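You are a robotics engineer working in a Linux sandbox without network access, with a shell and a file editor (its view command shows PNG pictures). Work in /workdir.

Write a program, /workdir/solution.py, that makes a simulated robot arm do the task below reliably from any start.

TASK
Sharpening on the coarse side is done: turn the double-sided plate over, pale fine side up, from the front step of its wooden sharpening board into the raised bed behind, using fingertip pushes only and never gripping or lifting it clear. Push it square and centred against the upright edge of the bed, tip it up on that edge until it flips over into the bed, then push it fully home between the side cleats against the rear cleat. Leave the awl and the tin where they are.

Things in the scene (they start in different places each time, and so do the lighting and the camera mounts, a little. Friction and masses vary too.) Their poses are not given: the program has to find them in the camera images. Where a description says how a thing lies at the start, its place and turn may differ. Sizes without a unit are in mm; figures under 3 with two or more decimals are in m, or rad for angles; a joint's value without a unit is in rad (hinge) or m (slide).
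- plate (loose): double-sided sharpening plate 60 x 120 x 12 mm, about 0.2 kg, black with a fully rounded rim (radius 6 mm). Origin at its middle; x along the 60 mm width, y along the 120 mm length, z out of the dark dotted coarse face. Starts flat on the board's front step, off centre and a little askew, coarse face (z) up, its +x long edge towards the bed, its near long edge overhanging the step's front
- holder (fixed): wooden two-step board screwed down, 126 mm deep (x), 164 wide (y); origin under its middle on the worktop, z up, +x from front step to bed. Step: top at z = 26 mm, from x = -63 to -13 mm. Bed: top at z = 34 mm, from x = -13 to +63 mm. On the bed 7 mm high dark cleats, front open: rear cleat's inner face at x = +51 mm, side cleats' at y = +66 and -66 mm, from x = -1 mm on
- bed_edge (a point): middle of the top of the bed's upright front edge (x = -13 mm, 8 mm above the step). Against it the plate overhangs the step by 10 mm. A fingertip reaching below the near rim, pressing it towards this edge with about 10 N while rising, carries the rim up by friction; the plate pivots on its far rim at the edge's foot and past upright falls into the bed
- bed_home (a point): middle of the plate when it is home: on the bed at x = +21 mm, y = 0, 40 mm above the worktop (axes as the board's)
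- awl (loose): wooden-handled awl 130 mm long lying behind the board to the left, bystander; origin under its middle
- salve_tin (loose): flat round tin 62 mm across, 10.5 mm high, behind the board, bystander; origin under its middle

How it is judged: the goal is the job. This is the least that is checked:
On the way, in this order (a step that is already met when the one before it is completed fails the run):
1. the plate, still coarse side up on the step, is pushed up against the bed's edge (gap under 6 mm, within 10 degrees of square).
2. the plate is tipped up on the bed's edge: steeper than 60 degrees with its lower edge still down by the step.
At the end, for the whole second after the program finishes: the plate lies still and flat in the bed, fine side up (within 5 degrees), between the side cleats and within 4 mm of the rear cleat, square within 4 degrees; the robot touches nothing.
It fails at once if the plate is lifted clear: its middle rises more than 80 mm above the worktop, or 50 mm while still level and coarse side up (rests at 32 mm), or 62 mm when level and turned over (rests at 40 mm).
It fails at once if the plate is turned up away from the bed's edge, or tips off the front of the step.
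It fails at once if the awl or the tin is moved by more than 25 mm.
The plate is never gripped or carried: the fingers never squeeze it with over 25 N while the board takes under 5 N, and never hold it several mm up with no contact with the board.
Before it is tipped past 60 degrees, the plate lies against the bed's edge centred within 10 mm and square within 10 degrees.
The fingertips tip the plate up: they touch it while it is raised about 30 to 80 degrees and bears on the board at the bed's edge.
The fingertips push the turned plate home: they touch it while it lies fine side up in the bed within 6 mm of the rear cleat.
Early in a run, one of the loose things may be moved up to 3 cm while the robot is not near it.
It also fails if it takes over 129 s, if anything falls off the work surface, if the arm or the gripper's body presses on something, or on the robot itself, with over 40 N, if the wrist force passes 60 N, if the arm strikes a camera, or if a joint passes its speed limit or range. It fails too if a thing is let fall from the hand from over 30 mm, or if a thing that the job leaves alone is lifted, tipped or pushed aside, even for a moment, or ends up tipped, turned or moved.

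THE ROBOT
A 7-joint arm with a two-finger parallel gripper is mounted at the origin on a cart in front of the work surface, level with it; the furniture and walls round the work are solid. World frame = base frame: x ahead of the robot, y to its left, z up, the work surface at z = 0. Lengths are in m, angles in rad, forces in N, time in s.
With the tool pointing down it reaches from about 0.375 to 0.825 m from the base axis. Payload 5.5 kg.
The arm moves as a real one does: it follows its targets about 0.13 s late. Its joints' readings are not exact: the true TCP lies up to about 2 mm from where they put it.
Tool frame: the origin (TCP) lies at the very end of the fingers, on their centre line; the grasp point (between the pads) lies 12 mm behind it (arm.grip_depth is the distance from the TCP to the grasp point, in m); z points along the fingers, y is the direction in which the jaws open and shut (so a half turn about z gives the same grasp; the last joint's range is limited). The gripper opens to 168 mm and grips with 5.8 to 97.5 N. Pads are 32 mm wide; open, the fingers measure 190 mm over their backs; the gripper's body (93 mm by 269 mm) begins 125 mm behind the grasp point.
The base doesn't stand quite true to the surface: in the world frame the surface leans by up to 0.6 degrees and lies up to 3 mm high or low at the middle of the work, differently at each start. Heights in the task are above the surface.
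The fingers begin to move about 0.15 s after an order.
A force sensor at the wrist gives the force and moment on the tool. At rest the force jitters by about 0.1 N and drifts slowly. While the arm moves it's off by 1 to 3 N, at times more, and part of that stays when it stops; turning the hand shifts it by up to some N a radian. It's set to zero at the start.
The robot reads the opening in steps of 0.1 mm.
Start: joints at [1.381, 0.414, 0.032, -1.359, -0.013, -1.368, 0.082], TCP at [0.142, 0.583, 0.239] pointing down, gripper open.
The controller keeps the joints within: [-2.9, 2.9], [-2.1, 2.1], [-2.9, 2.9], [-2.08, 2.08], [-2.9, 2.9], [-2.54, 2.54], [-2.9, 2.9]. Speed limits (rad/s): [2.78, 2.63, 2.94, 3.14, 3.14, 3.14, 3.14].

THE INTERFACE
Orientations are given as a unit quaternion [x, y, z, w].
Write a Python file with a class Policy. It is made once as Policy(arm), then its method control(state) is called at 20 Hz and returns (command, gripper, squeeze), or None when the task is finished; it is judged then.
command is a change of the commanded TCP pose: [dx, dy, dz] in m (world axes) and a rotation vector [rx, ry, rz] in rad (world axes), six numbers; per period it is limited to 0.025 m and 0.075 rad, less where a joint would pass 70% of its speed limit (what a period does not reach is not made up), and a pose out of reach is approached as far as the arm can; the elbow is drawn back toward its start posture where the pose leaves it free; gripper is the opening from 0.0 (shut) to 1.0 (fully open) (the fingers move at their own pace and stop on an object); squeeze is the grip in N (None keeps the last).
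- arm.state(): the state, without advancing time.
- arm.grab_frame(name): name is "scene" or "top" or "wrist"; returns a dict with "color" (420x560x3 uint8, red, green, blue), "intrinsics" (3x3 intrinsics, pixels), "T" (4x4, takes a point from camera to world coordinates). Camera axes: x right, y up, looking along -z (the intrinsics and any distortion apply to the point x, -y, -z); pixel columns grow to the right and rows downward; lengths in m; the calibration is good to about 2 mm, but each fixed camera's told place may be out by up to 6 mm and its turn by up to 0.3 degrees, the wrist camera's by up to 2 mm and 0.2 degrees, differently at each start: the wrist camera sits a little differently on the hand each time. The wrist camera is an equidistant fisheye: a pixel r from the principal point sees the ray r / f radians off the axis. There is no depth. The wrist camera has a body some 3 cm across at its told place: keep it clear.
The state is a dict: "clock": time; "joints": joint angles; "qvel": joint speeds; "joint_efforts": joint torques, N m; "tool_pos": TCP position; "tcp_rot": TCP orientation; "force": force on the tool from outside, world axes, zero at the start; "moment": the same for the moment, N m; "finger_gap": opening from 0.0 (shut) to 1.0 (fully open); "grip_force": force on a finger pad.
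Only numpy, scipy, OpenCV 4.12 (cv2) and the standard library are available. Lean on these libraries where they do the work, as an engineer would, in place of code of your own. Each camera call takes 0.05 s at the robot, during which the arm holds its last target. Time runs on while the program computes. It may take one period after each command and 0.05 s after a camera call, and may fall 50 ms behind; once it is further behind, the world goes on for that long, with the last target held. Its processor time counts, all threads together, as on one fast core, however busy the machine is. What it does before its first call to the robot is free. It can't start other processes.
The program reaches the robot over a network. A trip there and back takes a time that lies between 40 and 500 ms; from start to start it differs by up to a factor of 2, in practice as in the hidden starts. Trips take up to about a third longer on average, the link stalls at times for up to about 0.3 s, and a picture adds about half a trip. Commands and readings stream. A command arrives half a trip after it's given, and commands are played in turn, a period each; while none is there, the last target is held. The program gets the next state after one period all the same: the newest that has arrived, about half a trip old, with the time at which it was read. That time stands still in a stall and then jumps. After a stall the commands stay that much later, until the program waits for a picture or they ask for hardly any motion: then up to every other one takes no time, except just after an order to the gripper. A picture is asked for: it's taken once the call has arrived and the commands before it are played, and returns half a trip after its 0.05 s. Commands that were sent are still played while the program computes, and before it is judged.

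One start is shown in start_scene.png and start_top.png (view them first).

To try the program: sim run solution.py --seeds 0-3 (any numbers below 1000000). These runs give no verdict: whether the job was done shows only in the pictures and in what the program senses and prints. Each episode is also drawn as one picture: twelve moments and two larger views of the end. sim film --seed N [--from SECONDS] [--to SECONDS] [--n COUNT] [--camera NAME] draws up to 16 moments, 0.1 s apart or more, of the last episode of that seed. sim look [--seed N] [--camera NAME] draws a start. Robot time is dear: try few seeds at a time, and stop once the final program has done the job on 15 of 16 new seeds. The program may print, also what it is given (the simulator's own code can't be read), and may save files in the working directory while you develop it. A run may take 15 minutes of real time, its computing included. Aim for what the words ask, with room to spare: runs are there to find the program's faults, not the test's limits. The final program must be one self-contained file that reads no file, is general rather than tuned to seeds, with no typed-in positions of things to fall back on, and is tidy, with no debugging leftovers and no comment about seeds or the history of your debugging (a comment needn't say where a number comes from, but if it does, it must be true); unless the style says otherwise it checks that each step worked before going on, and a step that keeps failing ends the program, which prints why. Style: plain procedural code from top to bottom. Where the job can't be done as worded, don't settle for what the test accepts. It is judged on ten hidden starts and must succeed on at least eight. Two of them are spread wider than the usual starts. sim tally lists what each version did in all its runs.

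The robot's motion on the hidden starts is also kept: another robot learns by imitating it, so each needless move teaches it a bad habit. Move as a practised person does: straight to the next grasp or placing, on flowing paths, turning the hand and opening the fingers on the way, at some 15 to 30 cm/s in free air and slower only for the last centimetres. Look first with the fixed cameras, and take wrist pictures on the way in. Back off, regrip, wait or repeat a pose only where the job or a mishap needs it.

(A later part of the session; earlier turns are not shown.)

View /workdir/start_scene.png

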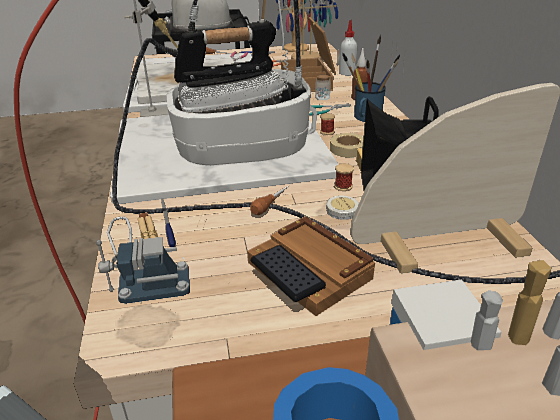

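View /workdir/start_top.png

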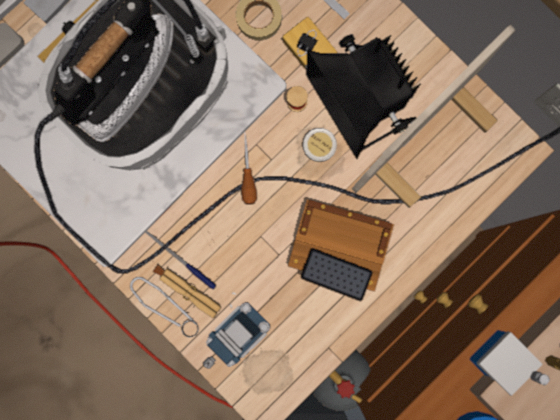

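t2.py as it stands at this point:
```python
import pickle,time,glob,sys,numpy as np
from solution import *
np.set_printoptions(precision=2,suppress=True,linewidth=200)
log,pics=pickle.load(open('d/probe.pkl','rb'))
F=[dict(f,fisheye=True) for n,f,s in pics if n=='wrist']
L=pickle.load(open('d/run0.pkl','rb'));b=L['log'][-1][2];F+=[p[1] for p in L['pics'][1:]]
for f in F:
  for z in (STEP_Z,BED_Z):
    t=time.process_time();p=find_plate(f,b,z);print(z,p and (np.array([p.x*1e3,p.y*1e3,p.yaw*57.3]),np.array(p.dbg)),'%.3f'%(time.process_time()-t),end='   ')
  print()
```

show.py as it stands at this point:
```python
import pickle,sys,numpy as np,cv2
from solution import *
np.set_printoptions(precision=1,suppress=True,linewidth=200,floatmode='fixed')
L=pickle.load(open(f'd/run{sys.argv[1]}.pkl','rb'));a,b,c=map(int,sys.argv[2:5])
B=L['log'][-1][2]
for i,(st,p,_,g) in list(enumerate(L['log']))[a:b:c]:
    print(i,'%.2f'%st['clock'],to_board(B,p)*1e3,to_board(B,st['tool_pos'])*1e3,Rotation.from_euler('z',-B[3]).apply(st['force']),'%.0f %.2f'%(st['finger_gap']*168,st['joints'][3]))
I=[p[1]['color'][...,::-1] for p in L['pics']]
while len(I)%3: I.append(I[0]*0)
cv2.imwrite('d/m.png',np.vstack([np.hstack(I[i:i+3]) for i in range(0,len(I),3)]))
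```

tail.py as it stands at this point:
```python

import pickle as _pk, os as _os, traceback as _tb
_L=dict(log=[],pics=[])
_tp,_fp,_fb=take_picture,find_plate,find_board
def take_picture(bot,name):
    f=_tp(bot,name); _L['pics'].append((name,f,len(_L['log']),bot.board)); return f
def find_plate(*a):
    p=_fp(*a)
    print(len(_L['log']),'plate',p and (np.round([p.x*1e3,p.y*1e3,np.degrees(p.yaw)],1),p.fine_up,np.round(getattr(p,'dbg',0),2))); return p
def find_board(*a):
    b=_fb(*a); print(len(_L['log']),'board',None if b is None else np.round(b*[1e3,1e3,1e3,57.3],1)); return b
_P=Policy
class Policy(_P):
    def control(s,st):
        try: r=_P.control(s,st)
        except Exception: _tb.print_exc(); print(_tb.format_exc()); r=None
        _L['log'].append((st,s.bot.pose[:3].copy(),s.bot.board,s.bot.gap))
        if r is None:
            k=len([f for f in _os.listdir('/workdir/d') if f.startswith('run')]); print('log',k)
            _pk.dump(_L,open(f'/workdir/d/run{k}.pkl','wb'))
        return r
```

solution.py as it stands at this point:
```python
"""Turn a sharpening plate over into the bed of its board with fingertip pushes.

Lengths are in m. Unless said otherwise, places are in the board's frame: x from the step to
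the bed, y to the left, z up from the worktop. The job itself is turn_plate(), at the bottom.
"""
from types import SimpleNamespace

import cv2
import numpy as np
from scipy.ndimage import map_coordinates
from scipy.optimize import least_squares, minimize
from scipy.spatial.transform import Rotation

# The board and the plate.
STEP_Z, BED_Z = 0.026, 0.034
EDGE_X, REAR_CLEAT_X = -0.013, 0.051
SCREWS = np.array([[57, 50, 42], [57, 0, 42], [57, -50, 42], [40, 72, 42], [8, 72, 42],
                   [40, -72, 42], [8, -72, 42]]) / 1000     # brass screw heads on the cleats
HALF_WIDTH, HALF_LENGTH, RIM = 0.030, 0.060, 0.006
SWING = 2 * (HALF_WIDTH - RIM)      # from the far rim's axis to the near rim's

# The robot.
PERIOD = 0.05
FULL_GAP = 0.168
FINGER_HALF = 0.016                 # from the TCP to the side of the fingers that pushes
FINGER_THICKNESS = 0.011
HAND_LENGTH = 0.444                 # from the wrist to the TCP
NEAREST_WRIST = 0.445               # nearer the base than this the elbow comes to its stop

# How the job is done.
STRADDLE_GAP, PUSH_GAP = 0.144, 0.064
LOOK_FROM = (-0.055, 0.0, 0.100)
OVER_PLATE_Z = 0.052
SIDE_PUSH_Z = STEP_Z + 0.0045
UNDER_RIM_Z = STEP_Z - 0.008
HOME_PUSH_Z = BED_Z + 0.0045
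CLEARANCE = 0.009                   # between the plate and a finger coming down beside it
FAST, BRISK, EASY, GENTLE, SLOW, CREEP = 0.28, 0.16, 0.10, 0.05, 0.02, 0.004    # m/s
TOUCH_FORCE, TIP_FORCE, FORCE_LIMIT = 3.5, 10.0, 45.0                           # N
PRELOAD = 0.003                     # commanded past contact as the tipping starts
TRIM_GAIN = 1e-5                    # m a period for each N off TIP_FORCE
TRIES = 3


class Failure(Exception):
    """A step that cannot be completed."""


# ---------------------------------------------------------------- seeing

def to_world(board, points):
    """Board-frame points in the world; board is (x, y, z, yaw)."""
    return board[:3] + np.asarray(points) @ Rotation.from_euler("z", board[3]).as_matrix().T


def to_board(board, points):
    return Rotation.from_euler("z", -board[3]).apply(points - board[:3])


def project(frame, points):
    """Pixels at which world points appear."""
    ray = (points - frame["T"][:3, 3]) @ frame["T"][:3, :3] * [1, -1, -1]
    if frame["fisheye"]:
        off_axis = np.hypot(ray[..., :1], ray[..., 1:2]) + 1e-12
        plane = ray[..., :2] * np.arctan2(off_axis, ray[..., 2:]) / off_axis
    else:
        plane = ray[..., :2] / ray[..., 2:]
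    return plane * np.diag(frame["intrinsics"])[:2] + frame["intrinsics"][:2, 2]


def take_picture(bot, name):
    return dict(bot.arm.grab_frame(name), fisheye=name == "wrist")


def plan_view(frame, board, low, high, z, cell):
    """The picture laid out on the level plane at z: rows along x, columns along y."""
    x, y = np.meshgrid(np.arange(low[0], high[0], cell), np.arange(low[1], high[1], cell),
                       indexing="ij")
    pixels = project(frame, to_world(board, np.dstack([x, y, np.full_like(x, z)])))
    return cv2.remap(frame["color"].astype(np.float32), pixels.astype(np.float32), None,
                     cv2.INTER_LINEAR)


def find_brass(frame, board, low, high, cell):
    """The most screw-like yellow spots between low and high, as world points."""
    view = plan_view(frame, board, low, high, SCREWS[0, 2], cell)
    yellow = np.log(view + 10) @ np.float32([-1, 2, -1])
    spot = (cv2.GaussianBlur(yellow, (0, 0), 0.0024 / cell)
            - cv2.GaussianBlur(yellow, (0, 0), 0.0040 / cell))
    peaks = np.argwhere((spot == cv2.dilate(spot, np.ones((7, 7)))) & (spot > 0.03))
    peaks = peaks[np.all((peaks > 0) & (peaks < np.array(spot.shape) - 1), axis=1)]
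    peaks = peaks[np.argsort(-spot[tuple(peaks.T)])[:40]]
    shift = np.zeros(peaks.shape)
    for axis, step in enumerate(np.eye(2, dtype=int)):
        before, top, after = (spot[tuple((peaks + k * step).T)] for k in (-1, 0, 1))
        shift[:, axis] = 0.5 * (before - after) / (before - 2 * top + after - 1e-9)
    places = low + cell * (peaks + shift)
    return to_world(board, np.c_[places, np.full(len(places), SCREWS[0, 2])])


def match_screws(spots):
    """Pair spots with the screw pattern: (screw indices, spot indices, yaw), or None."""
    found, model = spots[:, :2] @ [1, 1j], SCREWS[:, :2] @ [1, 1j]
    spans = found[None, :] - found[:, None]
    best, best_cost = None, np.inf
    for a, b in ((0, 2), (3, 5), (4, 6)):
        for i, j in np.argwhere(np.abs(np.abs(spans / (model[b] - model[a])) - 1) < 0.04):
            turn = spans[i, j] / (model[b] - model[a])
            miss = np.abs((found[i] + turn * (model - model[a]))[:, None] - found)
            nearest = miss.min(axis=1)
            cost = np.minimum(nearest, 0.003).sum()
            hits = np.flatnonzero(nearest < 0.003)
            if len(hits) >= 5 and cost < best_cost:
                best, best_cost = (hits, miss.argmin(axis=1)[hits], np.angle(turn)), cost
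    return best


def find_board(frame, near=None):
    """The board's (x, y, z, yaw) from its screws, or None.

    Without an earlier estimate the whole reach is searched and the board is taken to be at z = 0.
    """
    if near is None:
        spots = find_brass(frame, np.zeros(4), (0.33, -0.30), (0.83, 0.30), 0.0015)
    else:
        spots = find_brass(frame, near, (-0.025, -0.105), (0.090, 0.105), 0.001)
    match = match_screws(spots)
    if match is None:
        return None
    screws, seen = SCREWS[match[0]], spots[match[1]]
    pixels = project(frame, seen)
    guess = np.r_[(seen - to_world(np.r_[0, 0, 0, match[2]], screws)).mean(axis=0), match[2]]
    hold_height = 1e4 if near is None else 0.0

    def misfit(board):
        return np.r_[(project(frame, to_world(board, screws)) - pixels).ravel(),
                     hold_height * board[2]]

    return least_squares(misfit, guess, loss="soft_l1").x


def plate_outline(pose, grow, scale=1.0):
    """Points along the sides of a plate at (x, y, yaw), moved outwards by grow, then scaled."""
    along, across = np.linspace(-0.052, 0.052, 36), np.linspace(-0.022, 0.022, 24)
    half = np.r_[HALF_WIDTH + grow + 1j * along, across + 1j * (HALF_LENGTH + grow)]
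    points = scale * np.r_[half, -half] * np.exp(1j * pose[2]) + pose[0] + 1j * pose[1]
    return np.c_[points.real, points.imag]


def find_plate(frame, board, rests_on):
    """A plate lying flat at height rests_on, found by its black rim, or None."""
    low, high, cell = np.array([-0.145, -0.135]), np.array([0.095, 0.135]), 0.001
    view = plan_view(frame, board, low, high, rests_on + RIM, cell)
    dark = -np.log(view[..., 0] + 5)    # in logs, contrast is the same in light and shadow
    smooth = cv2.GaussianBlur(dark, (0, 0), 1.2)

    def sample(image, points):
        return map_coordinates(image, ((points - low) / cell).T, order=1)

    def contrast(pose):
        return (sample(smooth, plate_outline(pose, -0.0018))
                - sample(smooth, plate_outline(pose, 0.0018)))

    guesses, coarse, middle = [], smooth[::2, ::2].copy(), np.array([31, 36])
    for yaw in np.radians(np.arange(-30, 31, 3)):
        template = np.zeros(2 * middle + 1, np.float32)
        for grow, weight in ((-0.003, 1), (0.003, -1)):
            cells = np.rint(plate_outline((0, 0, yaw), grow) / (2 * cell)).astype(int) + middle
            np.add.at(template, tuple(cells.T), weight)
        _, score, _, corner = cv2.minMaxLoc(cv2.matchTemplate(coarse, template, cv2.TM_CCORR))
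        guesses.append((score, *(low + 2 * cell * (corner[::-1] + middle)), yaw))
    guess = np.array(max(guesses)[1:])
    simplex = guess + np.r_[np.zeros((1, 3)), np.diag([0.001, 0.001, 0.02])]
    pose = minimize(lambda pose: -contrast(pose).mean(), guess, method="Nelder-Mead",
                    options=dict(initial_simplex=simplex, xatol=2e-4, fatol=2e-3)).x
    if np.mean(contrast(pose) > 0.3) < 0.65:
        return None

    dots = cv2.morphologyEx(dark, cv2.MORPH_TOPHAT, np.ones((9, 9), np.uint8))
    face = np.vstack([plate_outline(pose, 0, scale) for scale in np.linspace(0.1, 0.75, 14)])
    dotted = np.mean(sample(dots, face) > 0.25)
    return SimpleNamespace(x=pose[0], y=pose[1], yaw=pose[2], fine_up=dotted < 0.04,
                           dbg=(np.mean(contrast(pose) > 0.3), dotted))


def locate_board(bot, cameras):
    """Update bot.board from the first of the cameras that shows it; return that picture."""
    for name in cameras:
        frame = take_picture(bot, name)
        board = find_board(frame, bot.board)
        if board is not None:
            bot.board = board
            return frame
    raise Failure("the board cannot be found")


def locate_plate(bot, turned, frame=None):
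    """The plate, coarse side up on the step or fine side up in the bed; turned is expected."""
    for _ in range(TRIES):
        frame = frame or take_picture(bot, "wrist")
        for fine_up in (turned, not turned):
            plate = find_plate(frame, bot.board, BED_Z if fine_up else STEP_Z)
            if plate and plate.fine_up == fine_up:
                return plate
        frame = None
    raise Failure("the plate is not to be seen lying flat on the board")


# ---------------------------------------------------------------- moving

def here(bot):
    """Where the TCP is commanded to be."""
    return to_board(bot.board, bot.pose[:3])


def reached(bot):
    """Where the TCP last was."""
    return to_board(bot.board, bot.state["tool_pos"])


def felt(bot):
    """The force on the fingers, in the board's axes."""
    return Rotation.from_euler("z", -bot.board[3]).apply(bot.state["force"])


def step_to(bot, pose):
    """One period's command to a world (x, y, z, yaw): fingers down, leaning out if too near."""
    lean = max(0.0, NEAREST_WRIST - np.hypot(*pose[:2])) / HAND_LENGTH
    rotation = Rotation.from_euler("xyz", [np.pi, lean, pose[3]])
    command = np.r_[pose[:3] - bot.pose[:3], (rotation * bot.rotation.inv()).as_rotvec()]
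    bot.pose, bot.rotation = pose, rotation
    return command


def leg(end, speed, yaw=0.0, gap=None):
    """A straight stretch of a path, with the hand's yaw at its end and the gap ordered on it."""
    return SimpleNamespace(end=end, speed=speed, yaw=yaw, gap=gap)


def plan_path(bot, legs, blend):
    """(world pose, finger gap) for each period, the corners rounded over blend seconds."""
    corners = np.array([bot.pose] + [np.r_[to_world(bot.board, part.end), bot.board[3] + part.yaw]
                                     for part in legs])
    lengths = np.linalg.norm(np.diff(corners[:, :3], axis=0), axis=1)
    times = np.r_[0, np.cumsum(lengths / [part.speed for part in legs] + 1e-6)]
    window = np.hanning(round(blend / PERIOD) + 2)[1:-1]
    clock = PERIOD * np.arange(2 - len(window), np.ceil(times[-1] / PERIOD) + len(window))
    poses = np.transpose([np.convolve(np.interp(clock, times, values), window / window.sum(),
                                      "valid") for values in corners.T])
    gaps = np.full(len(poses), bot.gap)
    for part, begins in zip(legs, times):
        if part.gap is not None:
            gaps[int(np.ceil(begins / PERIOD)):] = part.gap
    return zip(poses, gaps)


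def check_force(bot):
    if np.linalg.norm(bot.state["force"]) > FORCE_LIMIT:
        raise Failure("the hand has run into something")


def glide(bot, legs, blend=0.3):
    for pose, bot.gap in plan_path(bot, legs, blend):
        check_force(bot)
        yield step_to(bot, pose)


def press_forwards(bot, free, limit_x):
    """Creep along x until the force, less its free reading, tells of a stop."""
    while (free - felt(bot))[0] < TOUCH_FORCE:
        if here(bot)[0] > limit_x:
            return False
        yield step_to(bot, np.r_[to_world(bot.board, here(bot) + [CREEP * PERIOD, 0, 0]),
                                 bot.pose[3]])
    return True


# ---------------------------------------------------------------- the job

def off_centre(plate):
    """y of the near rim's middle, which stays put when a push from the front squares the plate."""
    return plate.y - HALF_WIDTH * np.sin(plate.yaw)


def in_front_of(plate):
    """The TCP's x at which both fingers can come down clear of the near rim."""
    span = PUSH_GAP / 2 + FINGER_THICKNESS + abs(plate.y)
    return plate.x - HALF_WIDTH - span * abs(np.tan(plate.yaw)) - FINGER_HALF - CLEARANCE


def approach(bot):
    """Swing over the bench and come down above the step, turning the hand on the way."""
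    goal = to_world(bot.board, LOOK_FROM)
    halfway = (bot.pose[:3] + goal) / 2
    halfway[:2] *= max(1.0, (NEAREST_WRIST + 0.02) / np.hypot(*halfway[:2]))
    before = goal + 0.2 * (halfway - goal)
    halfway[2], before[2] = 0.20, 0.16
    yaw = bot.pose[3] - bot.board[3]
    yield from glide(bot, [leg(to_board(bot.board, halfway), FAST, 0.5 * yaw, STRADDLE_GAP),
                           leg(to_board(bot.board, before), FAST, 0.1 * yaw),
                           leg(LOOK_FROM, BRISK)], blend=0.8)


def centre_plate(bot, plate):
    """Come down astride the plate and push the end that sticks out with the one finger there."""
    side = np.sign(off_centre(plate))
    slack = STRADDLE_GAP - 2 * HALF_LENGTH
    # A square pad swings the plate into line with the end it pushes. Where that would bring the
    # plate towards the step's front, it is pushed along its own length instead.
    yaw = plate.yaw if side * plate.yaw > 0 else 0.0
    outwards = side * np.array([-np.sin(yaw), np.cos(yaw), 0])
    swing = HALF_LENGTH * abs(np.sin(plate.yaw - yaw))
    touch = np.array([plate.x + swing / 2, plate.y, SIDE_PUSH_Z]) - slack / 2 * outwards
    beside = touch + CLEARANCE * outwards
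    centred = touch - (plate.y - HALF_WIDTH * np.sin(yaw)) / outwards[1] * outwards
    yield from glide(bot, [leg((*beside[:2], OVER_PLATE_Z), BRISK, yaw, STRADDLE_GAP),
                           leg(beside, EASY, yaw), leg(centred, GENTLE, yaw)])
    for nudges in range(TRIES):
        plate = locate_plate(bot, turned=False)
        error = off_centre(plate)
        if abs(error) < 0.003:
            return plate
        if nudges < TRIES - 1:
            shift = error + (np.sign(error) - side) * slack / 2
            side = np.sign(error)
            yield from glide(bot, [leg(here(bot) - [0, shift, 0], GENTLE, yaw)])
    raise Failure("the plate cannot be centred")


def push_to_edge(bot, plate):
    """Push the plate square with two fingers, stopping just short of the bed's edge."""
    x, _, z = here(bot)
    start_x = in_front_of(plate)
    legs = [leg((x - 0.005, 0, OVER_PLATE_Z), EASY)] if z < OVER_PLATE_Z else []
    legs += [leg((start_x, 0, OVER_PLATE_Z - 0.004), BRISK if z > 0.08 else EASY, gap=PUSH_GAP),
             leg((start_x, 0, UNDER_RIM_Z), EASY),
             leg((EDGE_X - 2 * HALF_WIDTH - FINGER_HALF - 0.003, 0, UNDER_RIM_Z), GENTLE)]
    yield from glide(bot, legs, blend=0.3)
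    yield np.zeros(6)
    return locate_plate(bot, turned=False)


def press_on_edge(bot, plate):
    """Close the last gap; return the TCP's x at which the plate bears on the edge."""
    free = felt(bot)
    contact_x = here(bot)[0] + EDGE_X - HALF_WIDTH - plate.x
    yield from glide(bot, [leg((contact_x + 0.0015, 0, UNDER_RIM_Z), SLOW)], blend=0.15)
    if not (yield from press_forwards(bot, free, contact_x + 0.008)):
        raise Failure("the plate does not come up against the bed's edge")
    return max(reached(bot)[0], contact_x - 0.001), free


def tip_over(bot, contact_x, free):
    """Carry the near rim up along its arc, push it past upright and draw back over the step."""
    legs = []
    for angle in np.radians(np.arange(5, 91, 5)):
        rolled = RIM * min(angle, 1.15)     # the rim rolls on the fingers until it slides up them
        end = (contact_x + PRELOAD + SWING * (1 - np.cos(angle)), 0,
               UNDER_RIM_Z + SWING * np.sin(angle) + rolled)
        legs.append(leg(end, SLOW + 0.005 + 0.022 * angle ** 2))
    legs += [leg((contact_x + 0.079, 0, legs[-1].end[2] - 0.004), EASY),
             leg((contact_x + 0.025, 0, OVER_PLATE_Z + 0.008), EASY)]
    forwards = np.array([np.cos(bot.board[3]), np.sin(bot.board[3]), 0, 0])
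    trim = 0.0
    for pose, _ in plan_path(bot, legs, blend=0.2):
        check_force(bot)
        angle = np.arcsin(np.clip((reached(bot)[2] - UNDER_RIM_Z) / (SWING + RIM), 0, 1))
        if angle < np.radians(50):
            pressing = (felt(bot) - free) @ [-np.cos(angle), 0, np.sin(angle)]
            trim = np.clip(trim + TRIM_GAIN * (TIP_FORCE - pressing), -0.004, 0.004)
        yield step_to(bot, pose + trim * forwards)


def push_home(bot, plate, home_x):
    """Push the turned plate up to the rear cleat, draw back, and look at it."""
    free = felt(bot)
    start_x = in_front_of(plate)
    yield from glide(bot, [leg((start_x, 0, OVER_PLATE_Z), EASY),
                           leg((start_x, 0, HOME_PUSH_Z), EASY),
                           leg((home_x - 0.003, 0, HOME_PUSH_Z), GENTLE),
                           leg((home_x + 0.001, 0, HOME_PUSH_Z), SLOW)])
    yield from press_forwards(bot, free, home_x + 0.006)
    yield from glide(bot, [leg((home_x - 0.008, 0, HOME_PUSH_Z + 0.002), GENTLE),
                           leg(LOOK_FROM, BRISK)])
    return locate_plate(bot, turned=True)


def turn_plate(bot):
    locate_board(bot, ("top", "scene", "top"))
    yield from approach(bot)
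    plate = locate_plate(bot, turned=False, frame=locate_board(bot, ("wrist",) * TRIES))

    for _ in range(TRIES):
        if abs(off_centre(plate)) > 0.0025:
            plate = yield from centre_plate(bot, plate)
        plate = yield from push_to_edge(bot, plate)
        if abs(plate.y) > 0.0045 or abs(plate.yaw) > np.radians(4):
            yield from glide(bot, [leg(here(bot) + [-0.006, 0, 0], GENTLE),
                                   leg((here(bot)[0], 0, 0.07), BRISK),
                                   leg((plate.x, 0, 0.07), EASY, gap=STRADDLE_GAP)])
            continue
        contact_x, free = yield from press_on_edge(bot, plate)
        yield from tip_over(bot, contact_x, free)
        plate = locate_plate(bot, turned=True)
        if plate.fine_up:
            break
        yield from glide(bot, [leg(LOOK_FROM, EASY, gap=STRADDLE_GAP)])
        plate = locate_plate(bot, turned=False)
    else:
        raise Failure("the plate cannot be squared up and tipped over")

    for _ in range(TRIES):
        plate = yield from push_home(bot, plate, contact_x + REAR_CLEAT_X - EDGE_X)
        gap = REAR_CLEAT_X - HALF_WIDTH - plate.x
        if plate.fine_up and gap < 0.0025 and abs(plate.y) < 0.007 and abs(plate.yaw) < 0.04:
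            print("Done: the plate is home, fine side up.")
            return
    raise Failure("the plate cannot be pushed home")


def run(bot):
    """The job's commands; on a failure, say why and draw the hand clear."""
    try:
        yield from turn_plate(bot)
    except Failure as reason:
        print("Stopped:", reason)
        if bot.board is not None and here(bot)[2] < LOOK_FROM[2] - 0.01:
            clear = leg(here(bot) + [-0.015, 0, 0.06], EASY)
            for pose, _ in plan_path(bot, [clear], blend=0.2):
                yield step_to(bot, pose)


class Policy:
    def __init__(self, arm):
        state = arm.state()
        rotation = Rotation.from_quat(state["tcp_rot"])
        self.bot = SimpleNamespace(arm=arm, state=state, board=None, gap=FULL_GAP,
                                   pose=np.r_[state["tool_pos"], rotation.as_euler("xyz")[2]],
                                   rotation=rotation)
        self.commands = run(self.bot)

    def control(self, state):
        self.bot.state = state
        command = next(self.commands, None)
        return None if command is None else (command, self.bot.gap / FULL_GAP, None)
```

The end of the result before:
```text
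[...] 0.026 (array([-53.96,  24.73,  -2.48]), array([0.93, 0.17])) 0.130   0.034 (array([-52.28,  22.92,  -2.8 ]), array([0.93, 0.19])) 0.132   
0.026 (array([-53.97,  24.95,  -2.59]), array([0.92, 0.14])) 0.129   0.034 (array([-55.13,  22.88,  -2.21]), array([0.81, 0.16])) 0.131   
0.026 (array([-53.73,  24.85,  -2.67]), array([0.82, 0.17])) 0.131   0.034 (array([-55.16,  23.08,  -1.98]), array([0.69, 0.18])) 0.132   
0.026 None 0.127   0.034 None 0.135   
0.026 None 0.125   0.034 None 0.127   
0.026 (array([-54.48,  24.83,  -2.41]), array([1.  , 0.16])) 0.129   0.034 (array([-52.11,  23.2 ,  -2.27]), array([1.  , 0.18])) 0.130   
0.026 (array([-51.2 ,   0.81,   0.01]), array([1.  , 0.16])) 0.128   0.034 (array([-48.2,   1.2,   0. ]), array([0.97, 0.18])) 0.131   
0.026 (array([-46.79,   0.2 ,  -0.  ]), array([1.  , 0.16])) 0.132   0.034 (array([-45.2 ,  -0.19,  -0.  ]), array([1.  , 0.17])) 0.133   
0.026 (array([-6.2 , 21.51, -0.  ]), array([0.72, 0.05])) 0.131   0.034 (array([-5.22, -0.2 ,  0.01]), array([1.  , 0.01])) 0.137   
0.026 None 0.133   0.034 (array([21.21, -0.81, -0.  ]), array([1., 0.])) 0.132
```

```bash
cd /workdir; sed -i 's/dotted < 0.04/dotted < 0.07/' solution.py; python3 -m cProfile -s tottime t2.py | sed -n 13,26p; python3 -c "
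import cv2,numpy as np,time
from scipy.signal import fftconvolve
a=np.random.rand(120,135).astype('f');t=np.random.rand(63,73).astype('f')
for f in (lambda:cv2.matchTemplate(a,t,cv2.TM_CCORR),lambda:fftconvolve(a,t,'valid')):
  s=time.process_time()
  for i in range(20):f()
  print((time.process_time()-s)/20)"
```

```text
         1138294 function calls (1121396 primitive calls) in 4.033 seconds

   Ordered by: internal time

   ncalls  tottime  percall  cumtime  percall filename:lineno(function)
      504    2.394    0.005    2.394    0.005 {matchTemplate}
    12948    0.166    0.000    0.227    0.000 _index_tricks_impl.py:344(__getitem__)
       24    0.120    0.005    0.121    0.005 solution.py:60(project)
     4308    0.094    0.000    0.450    0.000 solution.py:142(plate_outline)
     8635    0.086    0.000    0.129    0.000 function_base.py:26(linspace)
       24    0.064    0.003    3.389    0.141 solution.py:150(find_plate)
       24    0.055    0.002    0.056    0.002 solution.py:51(to_world)
      505    0.054    0.000    0.054    0.000 {built-in method marshal.loads}
    91/88    0.054    0.001    0.057    0.001 {built-in method _imp.create_dynamic}
0.004734980649999998
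0.0006145233499999958
```

```bash
cd /workdir; python3 - <<'E'
s=open('solution.py').read()
s=s.replace("cv2.matchTemplate(coarse, template, cv2.TM_CCORR)",'correlate(coarse, template, "valid", "fft")').replace("smooth[::2, ::2].copy()","smooth[::2, ::2]").replace("from scipy.spatial","from scipy.signal import correlate\nfrom scipy.spatial")
open('solution.py','w').write(s)
E
python3 t2.py | tail -4; cat solution.py tail.py > dev.py; sim run dev.py --seeds 1-3
```

```text
0.026 (array([-51.2 ,   0.81,   0.01]), array([1.  , 0.16])) 0.042   0.034 (array([-48.2,   1.2,   0. ]), array([0.97, 0.18])) 0.044   
0.026 (array([-46.79,   0.2 ,  -0.  ]), array([1.  , 0.16])) 0.044   0.034 (array([-45.2 ,  -0.19,  -0.  ]), array([1.  , 0.17])) 0.046   
0.026 (array([-6.2 , 21.51, -0.  ]), array([0.72, 0.05])) 0.045   0.034 (array([-5.22, -0.2 ,  0.01]), array([1.  , 0.01])) 0.053   
0.026 None 0.044   0.034 (array([21.21, -0.81, -0.  ]), array([1., 0.])) 0.043   
seed 1: ran (14.69 s)
  peaks (forces smoothed over 0.04 s; joint_speed as a share of its limit): {'wrist_N': 21.4, 'joint_speed': 0.19}
  printed:
    0 board [532.8  -7.    0.    4.4]
    71 board [533.6 -11.5  -2.1   4.3]
    71 plate (array([-57.3,  -4.7,  -6.9]), np.False_, array([1.  , 0.11]))
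    104 plate (array([-49.2,  -1.2,  -0. ]), np.False_, array([1.  , 0.16]))
    179 plate (array([-4.8, -0.2,  0. ]), np.True_, array([1., 0.]))
    229 plate (array([21.2, -0.2,  0. ]), np.True_, array([1., 0.]))
    Done: the plate is home, fine side up.
    log 1
seed 2: ran (17.42 s)
  peaks (forces smoothed over 0.04 s; joint_speed as a share of its limit): {'wrist_N': 29.91, 'joint_speed': 0.21}
  printed:
    0 board [546.2 -82.1   0.  -17.8]
    76 board [538.3 -81.2  -3.6 -17.9]
    76 plate (array([-55.4,  13.9, -11.9]), np.False_, array([1.  , 0.18]))
    102 plate (array([-52.3,  -2. ,  -8.4]), np.False_, array([1. , 0.2]))
    140 plate (array([-45.9,  -0.1,  -2.5]), np.False_, array([1.  , 0.18]))
    226 plate (array([-5.2,  1.2,  0. ]), np.True_, array([1., 0.]))
    276 plate (array([21.2,  1.2, -0. ]), np.True_, array([1., 0.]))
    Done: the plate is home, fine side up.
    log 3
seed 3: ran (14.96 s)
  peaks (forces smoothed over 0.04 s; joint_speed as a share of its limit): {'wrist_N': 22.24, 'joint_speed': 0.2}
  printed:
    0 board [528.  -86.3   0.   -4.9]
    76 board [526.  -78.9  -4.1  -5.2]
    76 plate (array([-57.6,  -3.8, -10.3]), np.False_, array([1.  , 0.14]))
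    111 plate (array([-47.4,   0.7,  -1.4]), np.False_, array([1.  , 0.16]))
    186 plate (array([-6.8,  2.8,  0. ]), np.True_, array([1.  , 0.03]))
    235 plate (array([21.2,  2.2, -0. ]), np.True_, array([1.  , 0.02]))
    Done: the plate is home, fine side up.
    log 2
seed 1 drawn, picture: /workdir/pics/film_7_1.png
seed 2 drawn, picture: /workdir/pics/film_7_2.png
seed 3 drawn, picture: /workdir/pics/film_7_3.png
3 run
```

```bash
cd /workdir; cat > plot.py <<'E'
import pickle,sys,numpy as np,cv2
from solution import *
rows=[]
for k in sys.argv[1:]:
    L=pickle.load(open(f'd/run{k}.pkl','rb'));B=L['log'][-1][2];lg=L['log'][60:]
    t=np.array([l[0]['clock'] for l in lg]);P=np.array([to_board(B,l[0]['tool_pos']) for l in lg])*1e3;C=np.array([to_board(B,l[1]) for l in lg])*1e3
    F=Rotation.from_euler('z',-B[3]).apply([l[0]['force'] for l in lg]);F-=F[15]
    im=np.full((330,1600,3),255,np.uint8)
    pl=lambda x,y,c:cv2.polylines(im,[np.c_[x,y].astype(np.int32)],False,c,1,cv2.LINE_AA)
    X=lambda x:(x+135)*4;Z=lambda z:330-(z-10)*4
    pl(X(np.array([-63,-63,-13,-13,51])-16),Z(np.array([0,26,26,34,34])),(0,120,200));pl(X(C[:,0]),Z(C[:,2]),(180,180,180));pl(X(P[:,0]),Z(P[:,2]),(0,0,0))
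    T=560+(t-t[0])*65
    for v in(-20,-10,0,10,20):pl([560,1600],[165-6*v]*2,(220,220,220))
    for s in range(4,22):cv2.putText(im,str(s),(int(560+(s-t[0])*65),325),0,.4,(0,0,0))
    for j,c in enumerate([(0,0,255),(0,160,0),(255,0,0)]):pl(T,165-6*F[:,j],c)
    pl(T,165-3*P[:,1],(200,0,200));pl(T,330-3*P[:,2],(0,0,0))
    cv2.putText(im,'run %s q4 %.2f'%(k,min(l[0]['joints'][3] for l in L['log'])),(5,20),0,.6,(0,0,0));rows.append(im)
cv2.imwrite('d/p.png',np.vstack(rows))
E
python3 plot.py 0 1 2 3; python3 show.py 3 76 230 2
```

View /workdir/d/p.png

View /workdir/d/m.png

```text
76 4.07 [-47.2   1.6 103.2] [-51.3   3.2 108.4] [ 0.6 -1.0 -0.9] 144 -1.74
78 4.57 [-47.5   2.6  97.4] [-46.4   2.7 104.0] [-0.7 -0.5  0.2] 144 -1.74
80 4.67 [-48.0   5.1  83.9] [-46.8   2.5 104.1] [-0.6 -0.5  0.3] 144 -1.74
82 4.77 [-48.6   7.9  68.3] [-47.0   2.2 104.1] [-1.2 -0.2  0.3] 144 -1.74
84 4.87 [-49.0  10.1  53.9] [-46.5   1.8 102.9] [-0.5 -1.0  0.8] 144 -1.75
86 4.97 [-49.2  10.8  42.4] [-45.5   4.0  97.5] [-1.1 -1.2  1.7] 144 -1.76
88 5.07 [-49.2  10.0  34.1] [-45.8   6.1  84.9] [-0.8 -0.7  0.1] 144 -1.77
90 5.17 [-49.2   6.7  30.7] [-47.5   7.9  68.6] [-1.1 -1.2 -0.8] 144 -1.79
92 5.27 [-49.2   1.8  30.5] [-48.9   9.7  54.1] [-0.6 -0.1 -0.4] 144 -1.81
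94 5.37 [-49.2  -3.2  30.5] [-49.2  10.6  43.0] [-1.1  0.2 -1.1] 144 -1.82
96 5.47 [-49.2  -8.1  30.5] [-49.4   9.5  34.9] [-0.8 -0.2 -0.9] 144 -1.82
98 5.57 [-49.2 -11.3  30.5] [-49.7   6.3  31.3] [-1.3  0.1 -0.4] 144 -1.83
100 5.67 [-49.2 -12.0  30.5] [-49.7   1.8  30.1] [-0.4  0.1  0.3] 144 -1.83
102 5.77 [-49.3 -11.9  30.7] [-50.0  -3.0  29.6] [-0.7  0.1  1.2] 144 -1.84
104 6.25 [-50.0 -10.1  33.8] [-49.1 -11.6  31.1] [-0.5 -0.6 -0.1] 144 -1.84
106 6.35 [-51.7  -6.0  41.2] [-49.1 -11.6  31.1] [-0.8 -0.3  0.1] 144 -1.84
108 6.45 [-54.8  -1.9  48.5] [-49.1 -11.7  31.1] [-0.6 -0.5  0.2] 144 -1.84
110 6.55 [-61.8  -0.1  51.2] [-48.9 -11.6  31.5] [-0.6 -0.5 -0.7] 144 -1.84
112 6.64 [-71.5   0.0  50.8] [-48.5 -11.1  34.1] [-0.0 -1.5 -1.3] 144 -1.84
114 6.75 [-81.5   0.0  50.2] [-52.3  -7.9  41.1] [-0.2 -0.5 -0.5] 144 -1.84
116 6.85 [-91.5   0.0  49.5] [-53.9  -1.7  49.0] [ 0.8 -0.3  1.4] 142 -1.84
118 6.95 [-101.5   -0.0   48.8] [-60.5   2.8  52.6] [1.1 0.4 1.0] 125 -1.86
120 7.05 [-110.0    0.0   46.8] [-74.2   2.7  51.6] [-1.3  0.1 -0.2] 104 -1.88
122 7.15 [-113.7   -0.0   40.2] [-84.5   1.1  50.4] [ 0.1 -0.6  0.5] 82 -1.91
124 7.25 [-113.9    0.0   30.5] [-93.7   0.4  49.8] [-0.8 -1.1  0.3] 67 -1.93
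126 7.35 [-113.2    0.0   21.9] [-103.1    0.2   49.4] [-3.1 -0.6  0.2] 64 -1.95
128 7.45 [-110.0    0.0   18.3] [-106.7    0.1   48.3] [ 0.0 -1.1  0.9] 64 -1.96
130 7.55 [-105.2    0.0   18.0] [-111.3    0.2   42.9] [-1.1 -0.6  1.7] 64 -1.96
132 7.65 [-100.2   -0.0   18.0] [-113.0    0.3   32.1] [-0.7 -1.0  0.3] 64 -1.97
134 7.75 [-95.4   0.0  18.0] [-114.0   -0.2   22.1] [-1.2 -0.6 -1.8] 64 -1.98
136 7.84 [-92.6  -0.0  18.0] [-111.7   -0.7   17.9] [-1.7 -2.1 -1.5] 64 -1.98
138 7.95 [-92.0  -0.0  18.0] [-106.2   -0.1   17.5] [-0.9 -0.9  0.2] 64 -1.98
140 8.05 [-91.8  -0.0  18.0] [-103.2    0.2   17.6] [-1.9 -0.3  0.1] 64 -1.98
142 8.53 [-90.0  -0.0  18.0] [-91.9   0.3  18.2] [-0.8 -0.4  0.2] 64 -1.96
144 8.63 [-88.2   0.0  18.0] [-92.1   0.2  18.2] [-0.7 -0.8 -0.0] 64 -1.96
146 8.73 [-87.6   0.0  18.0] [-91.8   0.1  18.4] [-0.5 -0.6 -0.4] 64 -1.96
148 8.83 [-87.2   0.0  18.0] [-91.3   0.5  18.7] [-1.0 -0.9  0.2] 64 -1.96
150 8.93 [-86.8   0.0  18.0] [-89.7   1.0  19.0] [-1.3 -0.6 -0.4] 64 -1.95
152 9.03 [-86.4   0.0  18.0] [-87.9   0.8  18.8] [-1.4 -0.5  0.6] 64 -1.95
154 9.13 [-86.0   0.0  18.0] [-87.4   0.5  18.5] [-1.5 -0.2  0.2] 64 -1.95
156 9.23 [-85.6   0.0  18.0] [-87.3   0.4  18.4] [-1.7 -0.3  0.5] 64 -1.95
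158 9.33 [-85.2   0.0  18.0] [-86.9   0.4  18.5] [-1.4 -0.7 -0.7] 64 -1.94
160 9.43 [-84.8   0.0  18.0] [-86.6   0.3  18.5] [-2.5 -0.5 -0.4] 64 -1.94
162 9.53 [-84.4   0.0  18.0] [-86.5   0.2  18.5] [-4.2 -0.4  1.7] 64 -1.94
164 9.63 [-84.1   0.0  18.2] [-86.4   0.2  18.4] [-6.6 -0.1  3.4] 64 -1.94
166 9.73 [-83.7   0.0  19.8] [-86.4   0.2  18.4] [-8.2  0.1  4.9] 64 -1.94
168 9.83 [-83.2   0.0  22.3] [-86.4   0.2  18.4] [-9.5  0.6  6.9] 64 -1.94
170 9.93 [-82.8  -0.0  24.9] [-86.3   0.2  18.3] [-10.9   0.7   7.9] 64 -1.94
172 10.03 [-82.4   0.0  27.4] [-86.4   0.2  18.5] [-9.7  0.2  2.3] 64 -1.94
174 10.13 [-81.9  -0.0  30.0] [-86.4   0.1  19.1] [-7.8  0.3 -1.4] 64 -1.94
176 10.23 [-81.2   0.0  32.6] [-86.4   0.1  20.2] [-7.8 -0.5 -1.4] 64 -1.93
178 10.33 [-80.4   0.0  35.3] [-86.4   0.1  22.2] [-7.8 -1.9 -1.4] 64 -1.93
180 10.43 [-79.4   0.0  38.0] [-86.1   0.4  24.6] [-8.8 -2.1 -0.4] 64 -1.93
182 10.53 [-78.4  -0.0  40.7] [-85.8   0.7  27.1] [-9.5 -2.6 -0.6] 64 -1.92
184 10.63 [-77.1   0.0  43.6] [-85.4   0.8  29.5] [-10.4  -2.0  -0.7] 64 -1.92
186 10.73 [-75.6  -0.0  46.4] [-84.9   0.8  32.1] [-11.5  -1.1   0.7] 64 -1.92
188 10.83 [-73.9  -0.0  49.3] [-84.1   0.9  34.8] [-12.3  -2.2   1.6] 64 -1.91
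190 10.93 [-72.0   0.0  52.3] [-83.4   0.9  37.3] [-12.6  -2.8   2.6] 64 -1.91
192 11.03 [-69.8   0.0  55.3] [-82.2   1.2  40.3] [-13.3  -4.0   3.2] 64 -1.90
194 11.13 [-67.2  -0.0  58.4] [-81.0   1.3  43.2] [-14.4  -3.0   4.2] 64 -1.90
196 11.23 [-64.2  -0.0  61.4] [-79.5   1.3  46.2] [-15.9  -0.3   5.7] 64 -1.89
198 11.33 [-60.8  -0.0  64.5] [-77.7   1.1  49.3] [-17.9   2.8   7.4] 64 -1.88
200 11.43 [-56.7  -0.0  67.4] [-75.5   0.6  52.5] [-18.9   7.1  10.8] 64 -1.88
202 11.53 [-51.8  -0.0  69.9] [-73.2   0.3  55.5] [-20.0   5.3  12.6] 64 -1.87
204 11.63 [-46.0   0.0  71.7] [-70.2   0.1  58.9] [-21.4   3.8  16.0] 64 -1.86
206 11.73 [-38.7   0.0  72.6] [-66.8  -0.0  62.1] [-22.3   3.3  20.6] 64 -1.85
208 11.83 [-29.8  -0.0  72.0] [-61.0  -0.2  65.7] [-6.4 -1.6  5.1] 64 -1.84
210 11.93 [-19.9   0.0  70.6] [-52.2   0.2  69.6] [-0.7 -0.7  0.3] 64 -1.82
212 12.03 [-11.6   0.0  69.2] [-45.1   0.5  72.8] [-1.2 -0.7  0.1] 64 -1.80
214 12.13 [-15.5  -0.0  67.6] [-37.9   0.6  73.6] [-1.1 -0.3 -0.2] 64 -1.79
216 12.23 [-25.3   0.0  66.0] [-29.0   0.5  72.8] [ 0.5 -1.0  0.4] 64 -1.76
218 12.33 [-35.2   0.0  64.4] [-19.5   0.3  71.0] [-0.1 -0.3  0.3] 64 -1.74
220 12.43 [-45.1  -0.0  62.8] [-12.4  -0.0  68.7] [ 2.2 -0.4  0.4] 64 -1.73
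222 12.53 [-54.8   0.0  61.1] [-16.2  -0.9  66.5] [ 1.0 -0.9  0.0] 64 -1.73
224 12.63 [-61.2   0.0  60.1] [-26.4  -1.8  64.1] [-0.3 -1.9 -0.1] 64 -1.76
226 12.73 [-61.7  -0.0  59.7] [-36.9   0.1  63.6] [-0.1 -0.7  0.2] 64 -1.79
228 13.22 [-61.2   0.0  56.2] [-61.5   1.1  61.2] [-0.7 -0.6 -0.2] 64 -1.87
```

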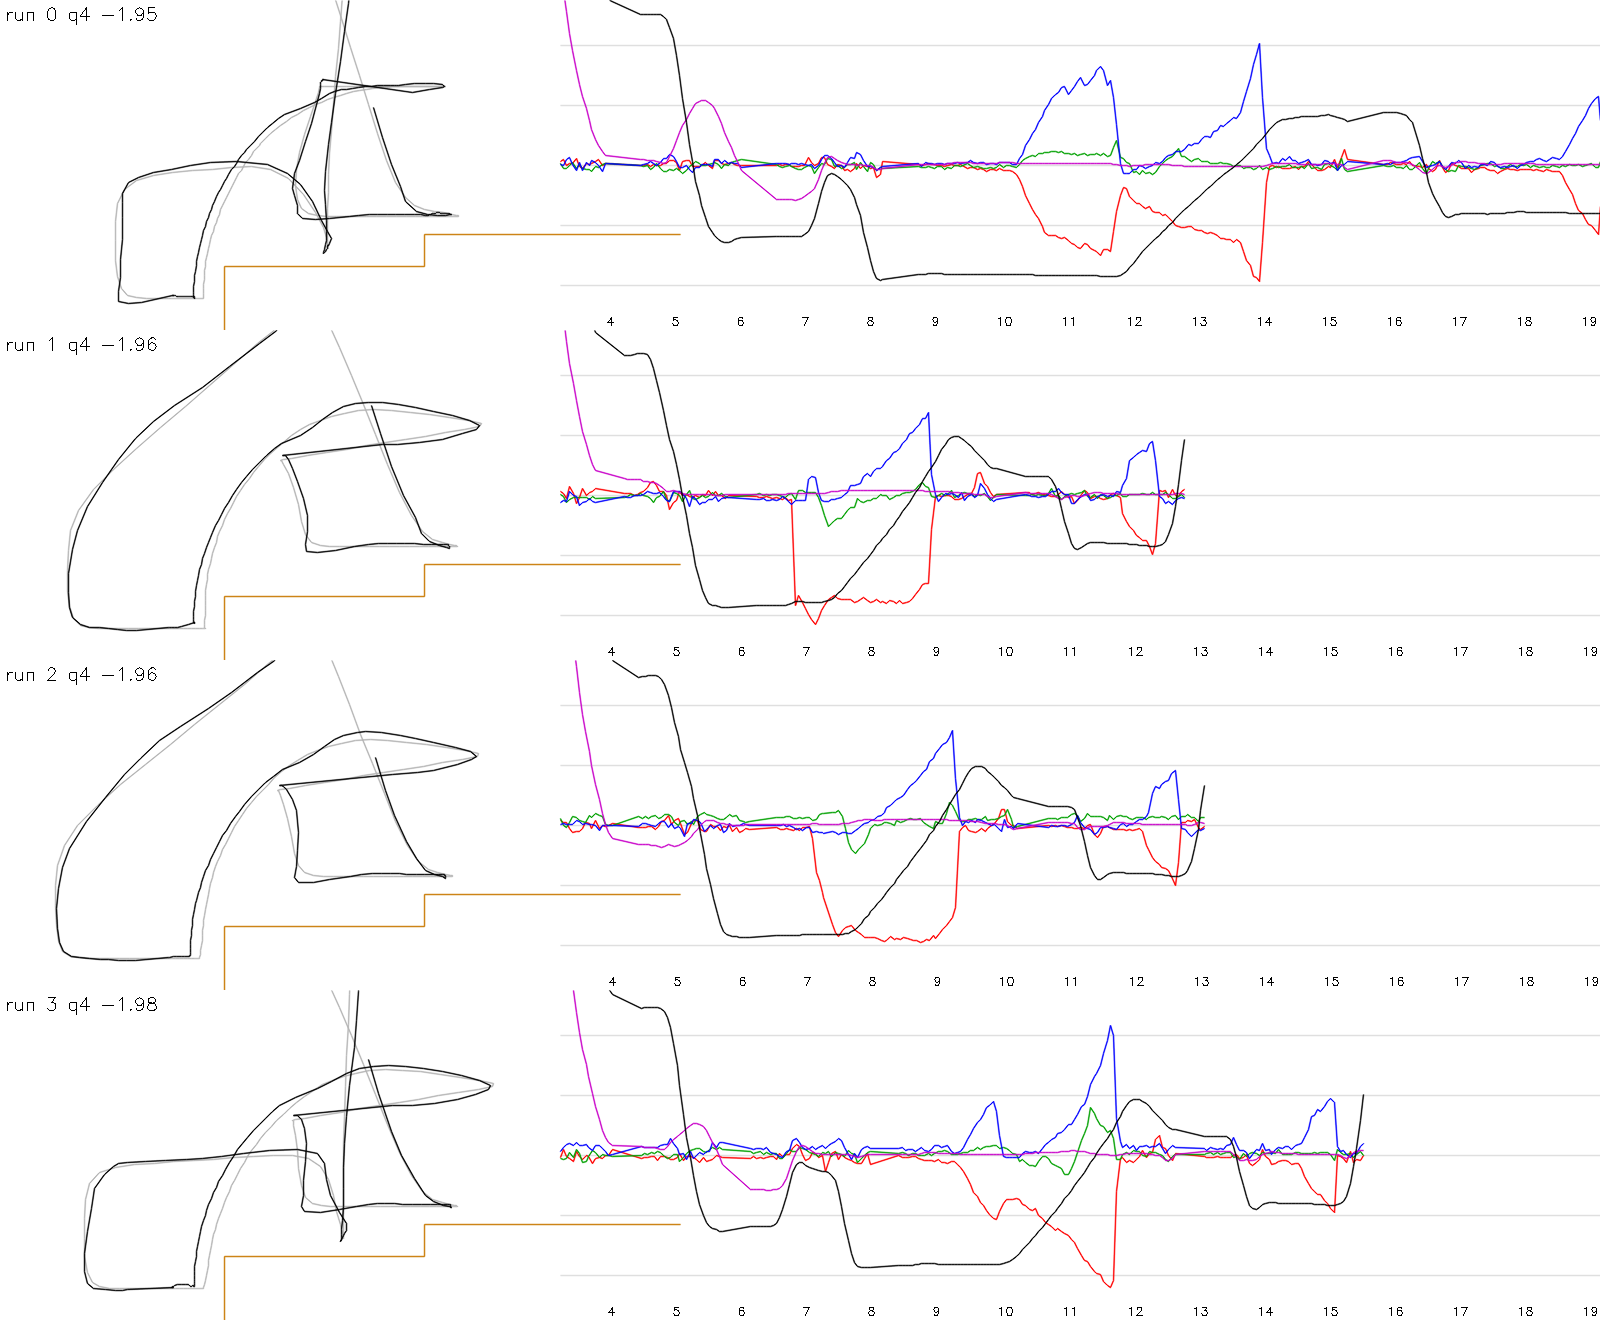

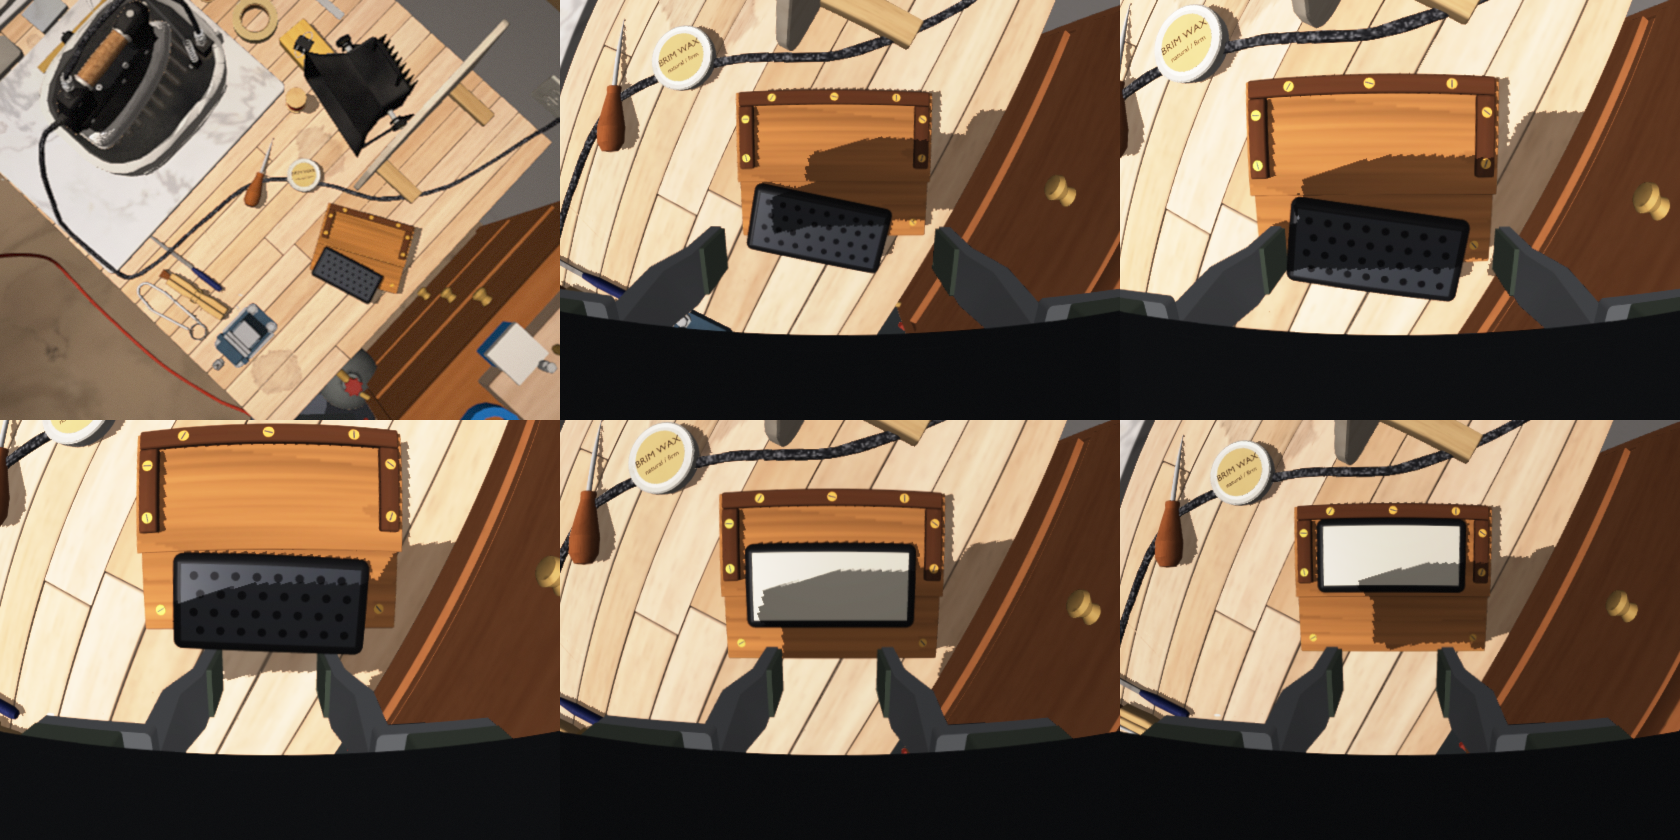

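```bash
cd /workdir; python3 - <<'E'
s=open('solution.py').read()
def rep(a,b):
    global s
    assert s.count(a)==1,a
    s=s.replace(a,b)
rep('''    dots = cv2.morphologyEx(dark, cv2.MORPH_TOPHAT, np.ones((9, 9), np.uint8))
''','''    # The darkest parts of the coarse face are as black as the rim; the fine face has none.
''')
rep('''    dotted = np.mean(sample(dots, face) > 0.25)
    return SimpleNamespace(x=pose[0], y=pose[1], yaw=pose[2], fine_up=dotted < 0.07,
                           dbg=(np.mean(contrast(pose) > 0.3), dotted))''','''    paleness = (np.percentile(sample(dark, plate_outline(pose, -RIM / 2)), 75)
                - np.percentile(sample(dark, face), 92))
    return SimpleNamespace(x=pose[0], y=pose[1], yaw=pose[2], fine_up=paleness > 1.05,
                           dbg=(np.mean(contrast(pose) > 0.3), paleness))''')
rep('''    return dict(bot.arm.grab_frame(name), fisheye=name == "wrist")''','''    frame = dict(bot.arm.grab_frame(name), fisheye=name == "wrist")
    bot.state = bot.arm.state()
    return frame''')
rep("0.144, 0.064","0.144, 0.074")
rep("PRELOAD = 0.003                     # commanded past contact as the tipping starts","PRELOAD = 0.0025                    # commanded past contact as the tipping starts")
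rep('''        end = (contact_x + PRELOAD + SWING * (1 - np.cos(angle)), 0,''','''        preload = PRELOAD * max(0.0, 1 - angle)     # ever less is needed as the plate steepens
        end = (contact_x + preload + SWING * (1 - np.cos(angle)), 0,''')
rep("contact_x + 0.079","contact_x + 0.076")
rep('''    contact_x = here(bot)[0] + EDGE_X - HALF_WIDTH - plate.x
''','''    to_go = EDGE_X - HALF_WIDTH - plate.x + PUSH_GAP / 2 * abs(np.tan(plate.yaw))
    contact_x = here(bot)[0] + to_go
''')
rep('''if abs(plate.y) > 0.0045 or abs(plate.yaw) > np.radians(4):''','''if abs(off_centre(plate)) > 0.0045 or abs(plate.yaw) > np.radians(8):''')
rep('''    centred = touch - (plate.y - HALF_WIDTH * np.sin(yaw)) / outwards[1] * outwards
''','''    travel = (plate.y - HALF_WIDTH * np.sin(yaw)) / outwards[1] + swing / 8
    centred = touch - travel * outwards
''')
open('solution.py','w').write(s)
E
cat > t3.py <<'E'
import pickle,sys,numpy as np
from solution import *
for k in sys.argv[1:]:
  L=pickle.load(open(f'd/run{k}.pkl','rb'));b=L['log'][-1][2];P=L['pics'][1:]
  print(k,[np.round(find_plate(p[1],b,BED_Z if i>=len(P)-2 else STEP_Z).dbg,2).tolist() for i,p in enumerate(P)])
E
python3 t3.py 0 1 2 3; python3 t2.py | head -5 | cut -c1-70; cat solution.py tail.py > dev.py; sim run dev.py --seeds 4-7
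```

```text
0 [[1.0, 0.11], [1.0, -0.0], [1.0, 0.23], [1.0, 1.87], [1.0, 2.68]]
1 [[1.0, 0.1], [1.0, 0.18], [1.0, 1.52], [1.0, 1.39]]
2 [[1.0, 0.06], [1.0, 0.06], [1.0, 1.77], [1.0, 1.72]]
3 [[1.0, 0.38], [1.0, 0.12], [1.0, 0.2], [1.0, 2.05], [1.0, 2.03]]
0.026 (array([-54.56,  24.81,  -2.38]), array([1.  , 0.22])) 0.044   0
0.026 (array([-54.34,  24.77,  -2.68]), array([0.9 , 0.14])) 0.041   0
0.026 (array([-53.96,  24.73,  -2.48]), array([0.93, 0.09])) 0.041   0
0.026 (array([-53.97,  24.95,  -2.59]), array([0.92, 0.6 ])) 0.043   0
0.026 (array([-53.73,  24.85,  -2.67]), array([ 0.82, -0.  ])) 0.042  
seed 4: ran (14.81 s, 0.1 s of it while the program computed)
  peaks (forces smoothed over 0.04 s; joint_speed as a share of its limit): {'wrist_N': 20.17, 'joint_speed': 0.2}
  printed:
    0 board [555.6 -24.6  -0.  -18.2]
    72 board [ 5.597e+02 -2.500e+01 -5.000e-01 -1.800e+01]
    72 plate (array([-55.5,  -7.4, -10.3]), np.False_, array([1.  , 0.18]))
    106 plate (array([-46. ,  -2.8,  -2.1]), np.False_, array([1.  , 0.44]))
    179 plate (array([-5.2, -2.2, -0. ]), np.True_, array([1.  , 1.78]))
    230 plate (array([21.2, -2.2,  0. ]), np.True_, array([1.  , 1.78]))
    Done: the plate is home, fine side up.
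    log 4
seed 5: ran (15.71 s, 0.11 s of it while the program computed)
  peaks (forces smoothed over 0.04 s; joint_speed as a share of its limit): {'wrist_N': 19.09, 'joint_speed': 0.2}
  printed:
    0 board [506.4 -43.6  -0.  -12.9]
    72 board [507.  -43.6  -4.3 -12.9]
    72 plate (array([-58.1,  -6.9, -11.9]), np.False_, array([1.  , 0.45]))
    109 plate (array([-45.5,  -1.1,  -0.3]), np.False_, array([1.  , 0.35]))
    181 plate (array([-4.8, -0.8,  0. ]), np.True_, array([1.  , 2.17]))
    239 plate (array([21.2,  0.2,  0. ]), np.True_, array([1.  , 2.06]))
    Done: the plate is home, fine side up.
    log 5
seed 6: ran (17.07 s, 0.12 s of it while the program computed)
  peaks (forces smoothed over 0.04 s; joint_speed as a share of its limit): {'wrist_N': 18.7, 'joint_speed': 0.19}
  printed:
    0 board [527.1 -54.6   0.  -10.3]
    74 board [523.9 -50.6   1.5 -10.5]
    74 plate (array([-53.9,   8.1,  -8. ]), np.False_, array([1.  , 0.55]))
    97 plate (array([-52. ,  -1.6,  -5.9]), np.False_, array([0.98, 0.22]))
    134 plate (array([-47.5,  -0.7,  -1.9]), np.False_, array([1.  , 0.55]))
    209 plate (array([-6.8,  1.8, -0. ]), np.True_, array([1.  , 2.24]))
    260 plate (array([21.2,  2.2,  0. ]), np.True_, array([1.  , 2.22]))
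    Done: the plate is home, fine side up.
    log 6
seed 7: ran (18.28 s, 0.06 s of it while the program computed)
  peaks (forces smoothed over 0.04 s; joint_speed as a share of its limit): {'wrist_N': 22.0, 'joint_speed': 0.2}
  printed:
    0 board [504.6 -55.7  -0.  -14.2]
    73 board [500.4 -53.3  -1.5 -14.3]
    73 plate (array([-56.9,  22.6,  -1.3]), np.False_, array([1.  , 0.06]))
    102 plate (array([-55. ,   2.3,   0.3]), np.False_, array([ 1.  , -0.04]))
    137 plate (array([-48.2,   0.8,   0. ]), np.False_, array([1.  , 0.34]))
    212 plate (array([-5.2,  2.8,  0. ]), np.True_, array([1.  , 2.06]))
    268 plate (array([21.2,  3.2,  0. ]), np.True_, array([1.  , 2.11]))
    Done: the plate is home, fine side up.
    log 7
seed 4 drawn, picture: /workdir/pics/film_11_4.png
seed 5 drawn, picture: /workdir/pics/film_11_5.png
seed 6 drawn, picture: /workdir/pics/film_11_6.png
seed 7 drawn, picture: /workdir/pics/film_11_7.png
4 run
```

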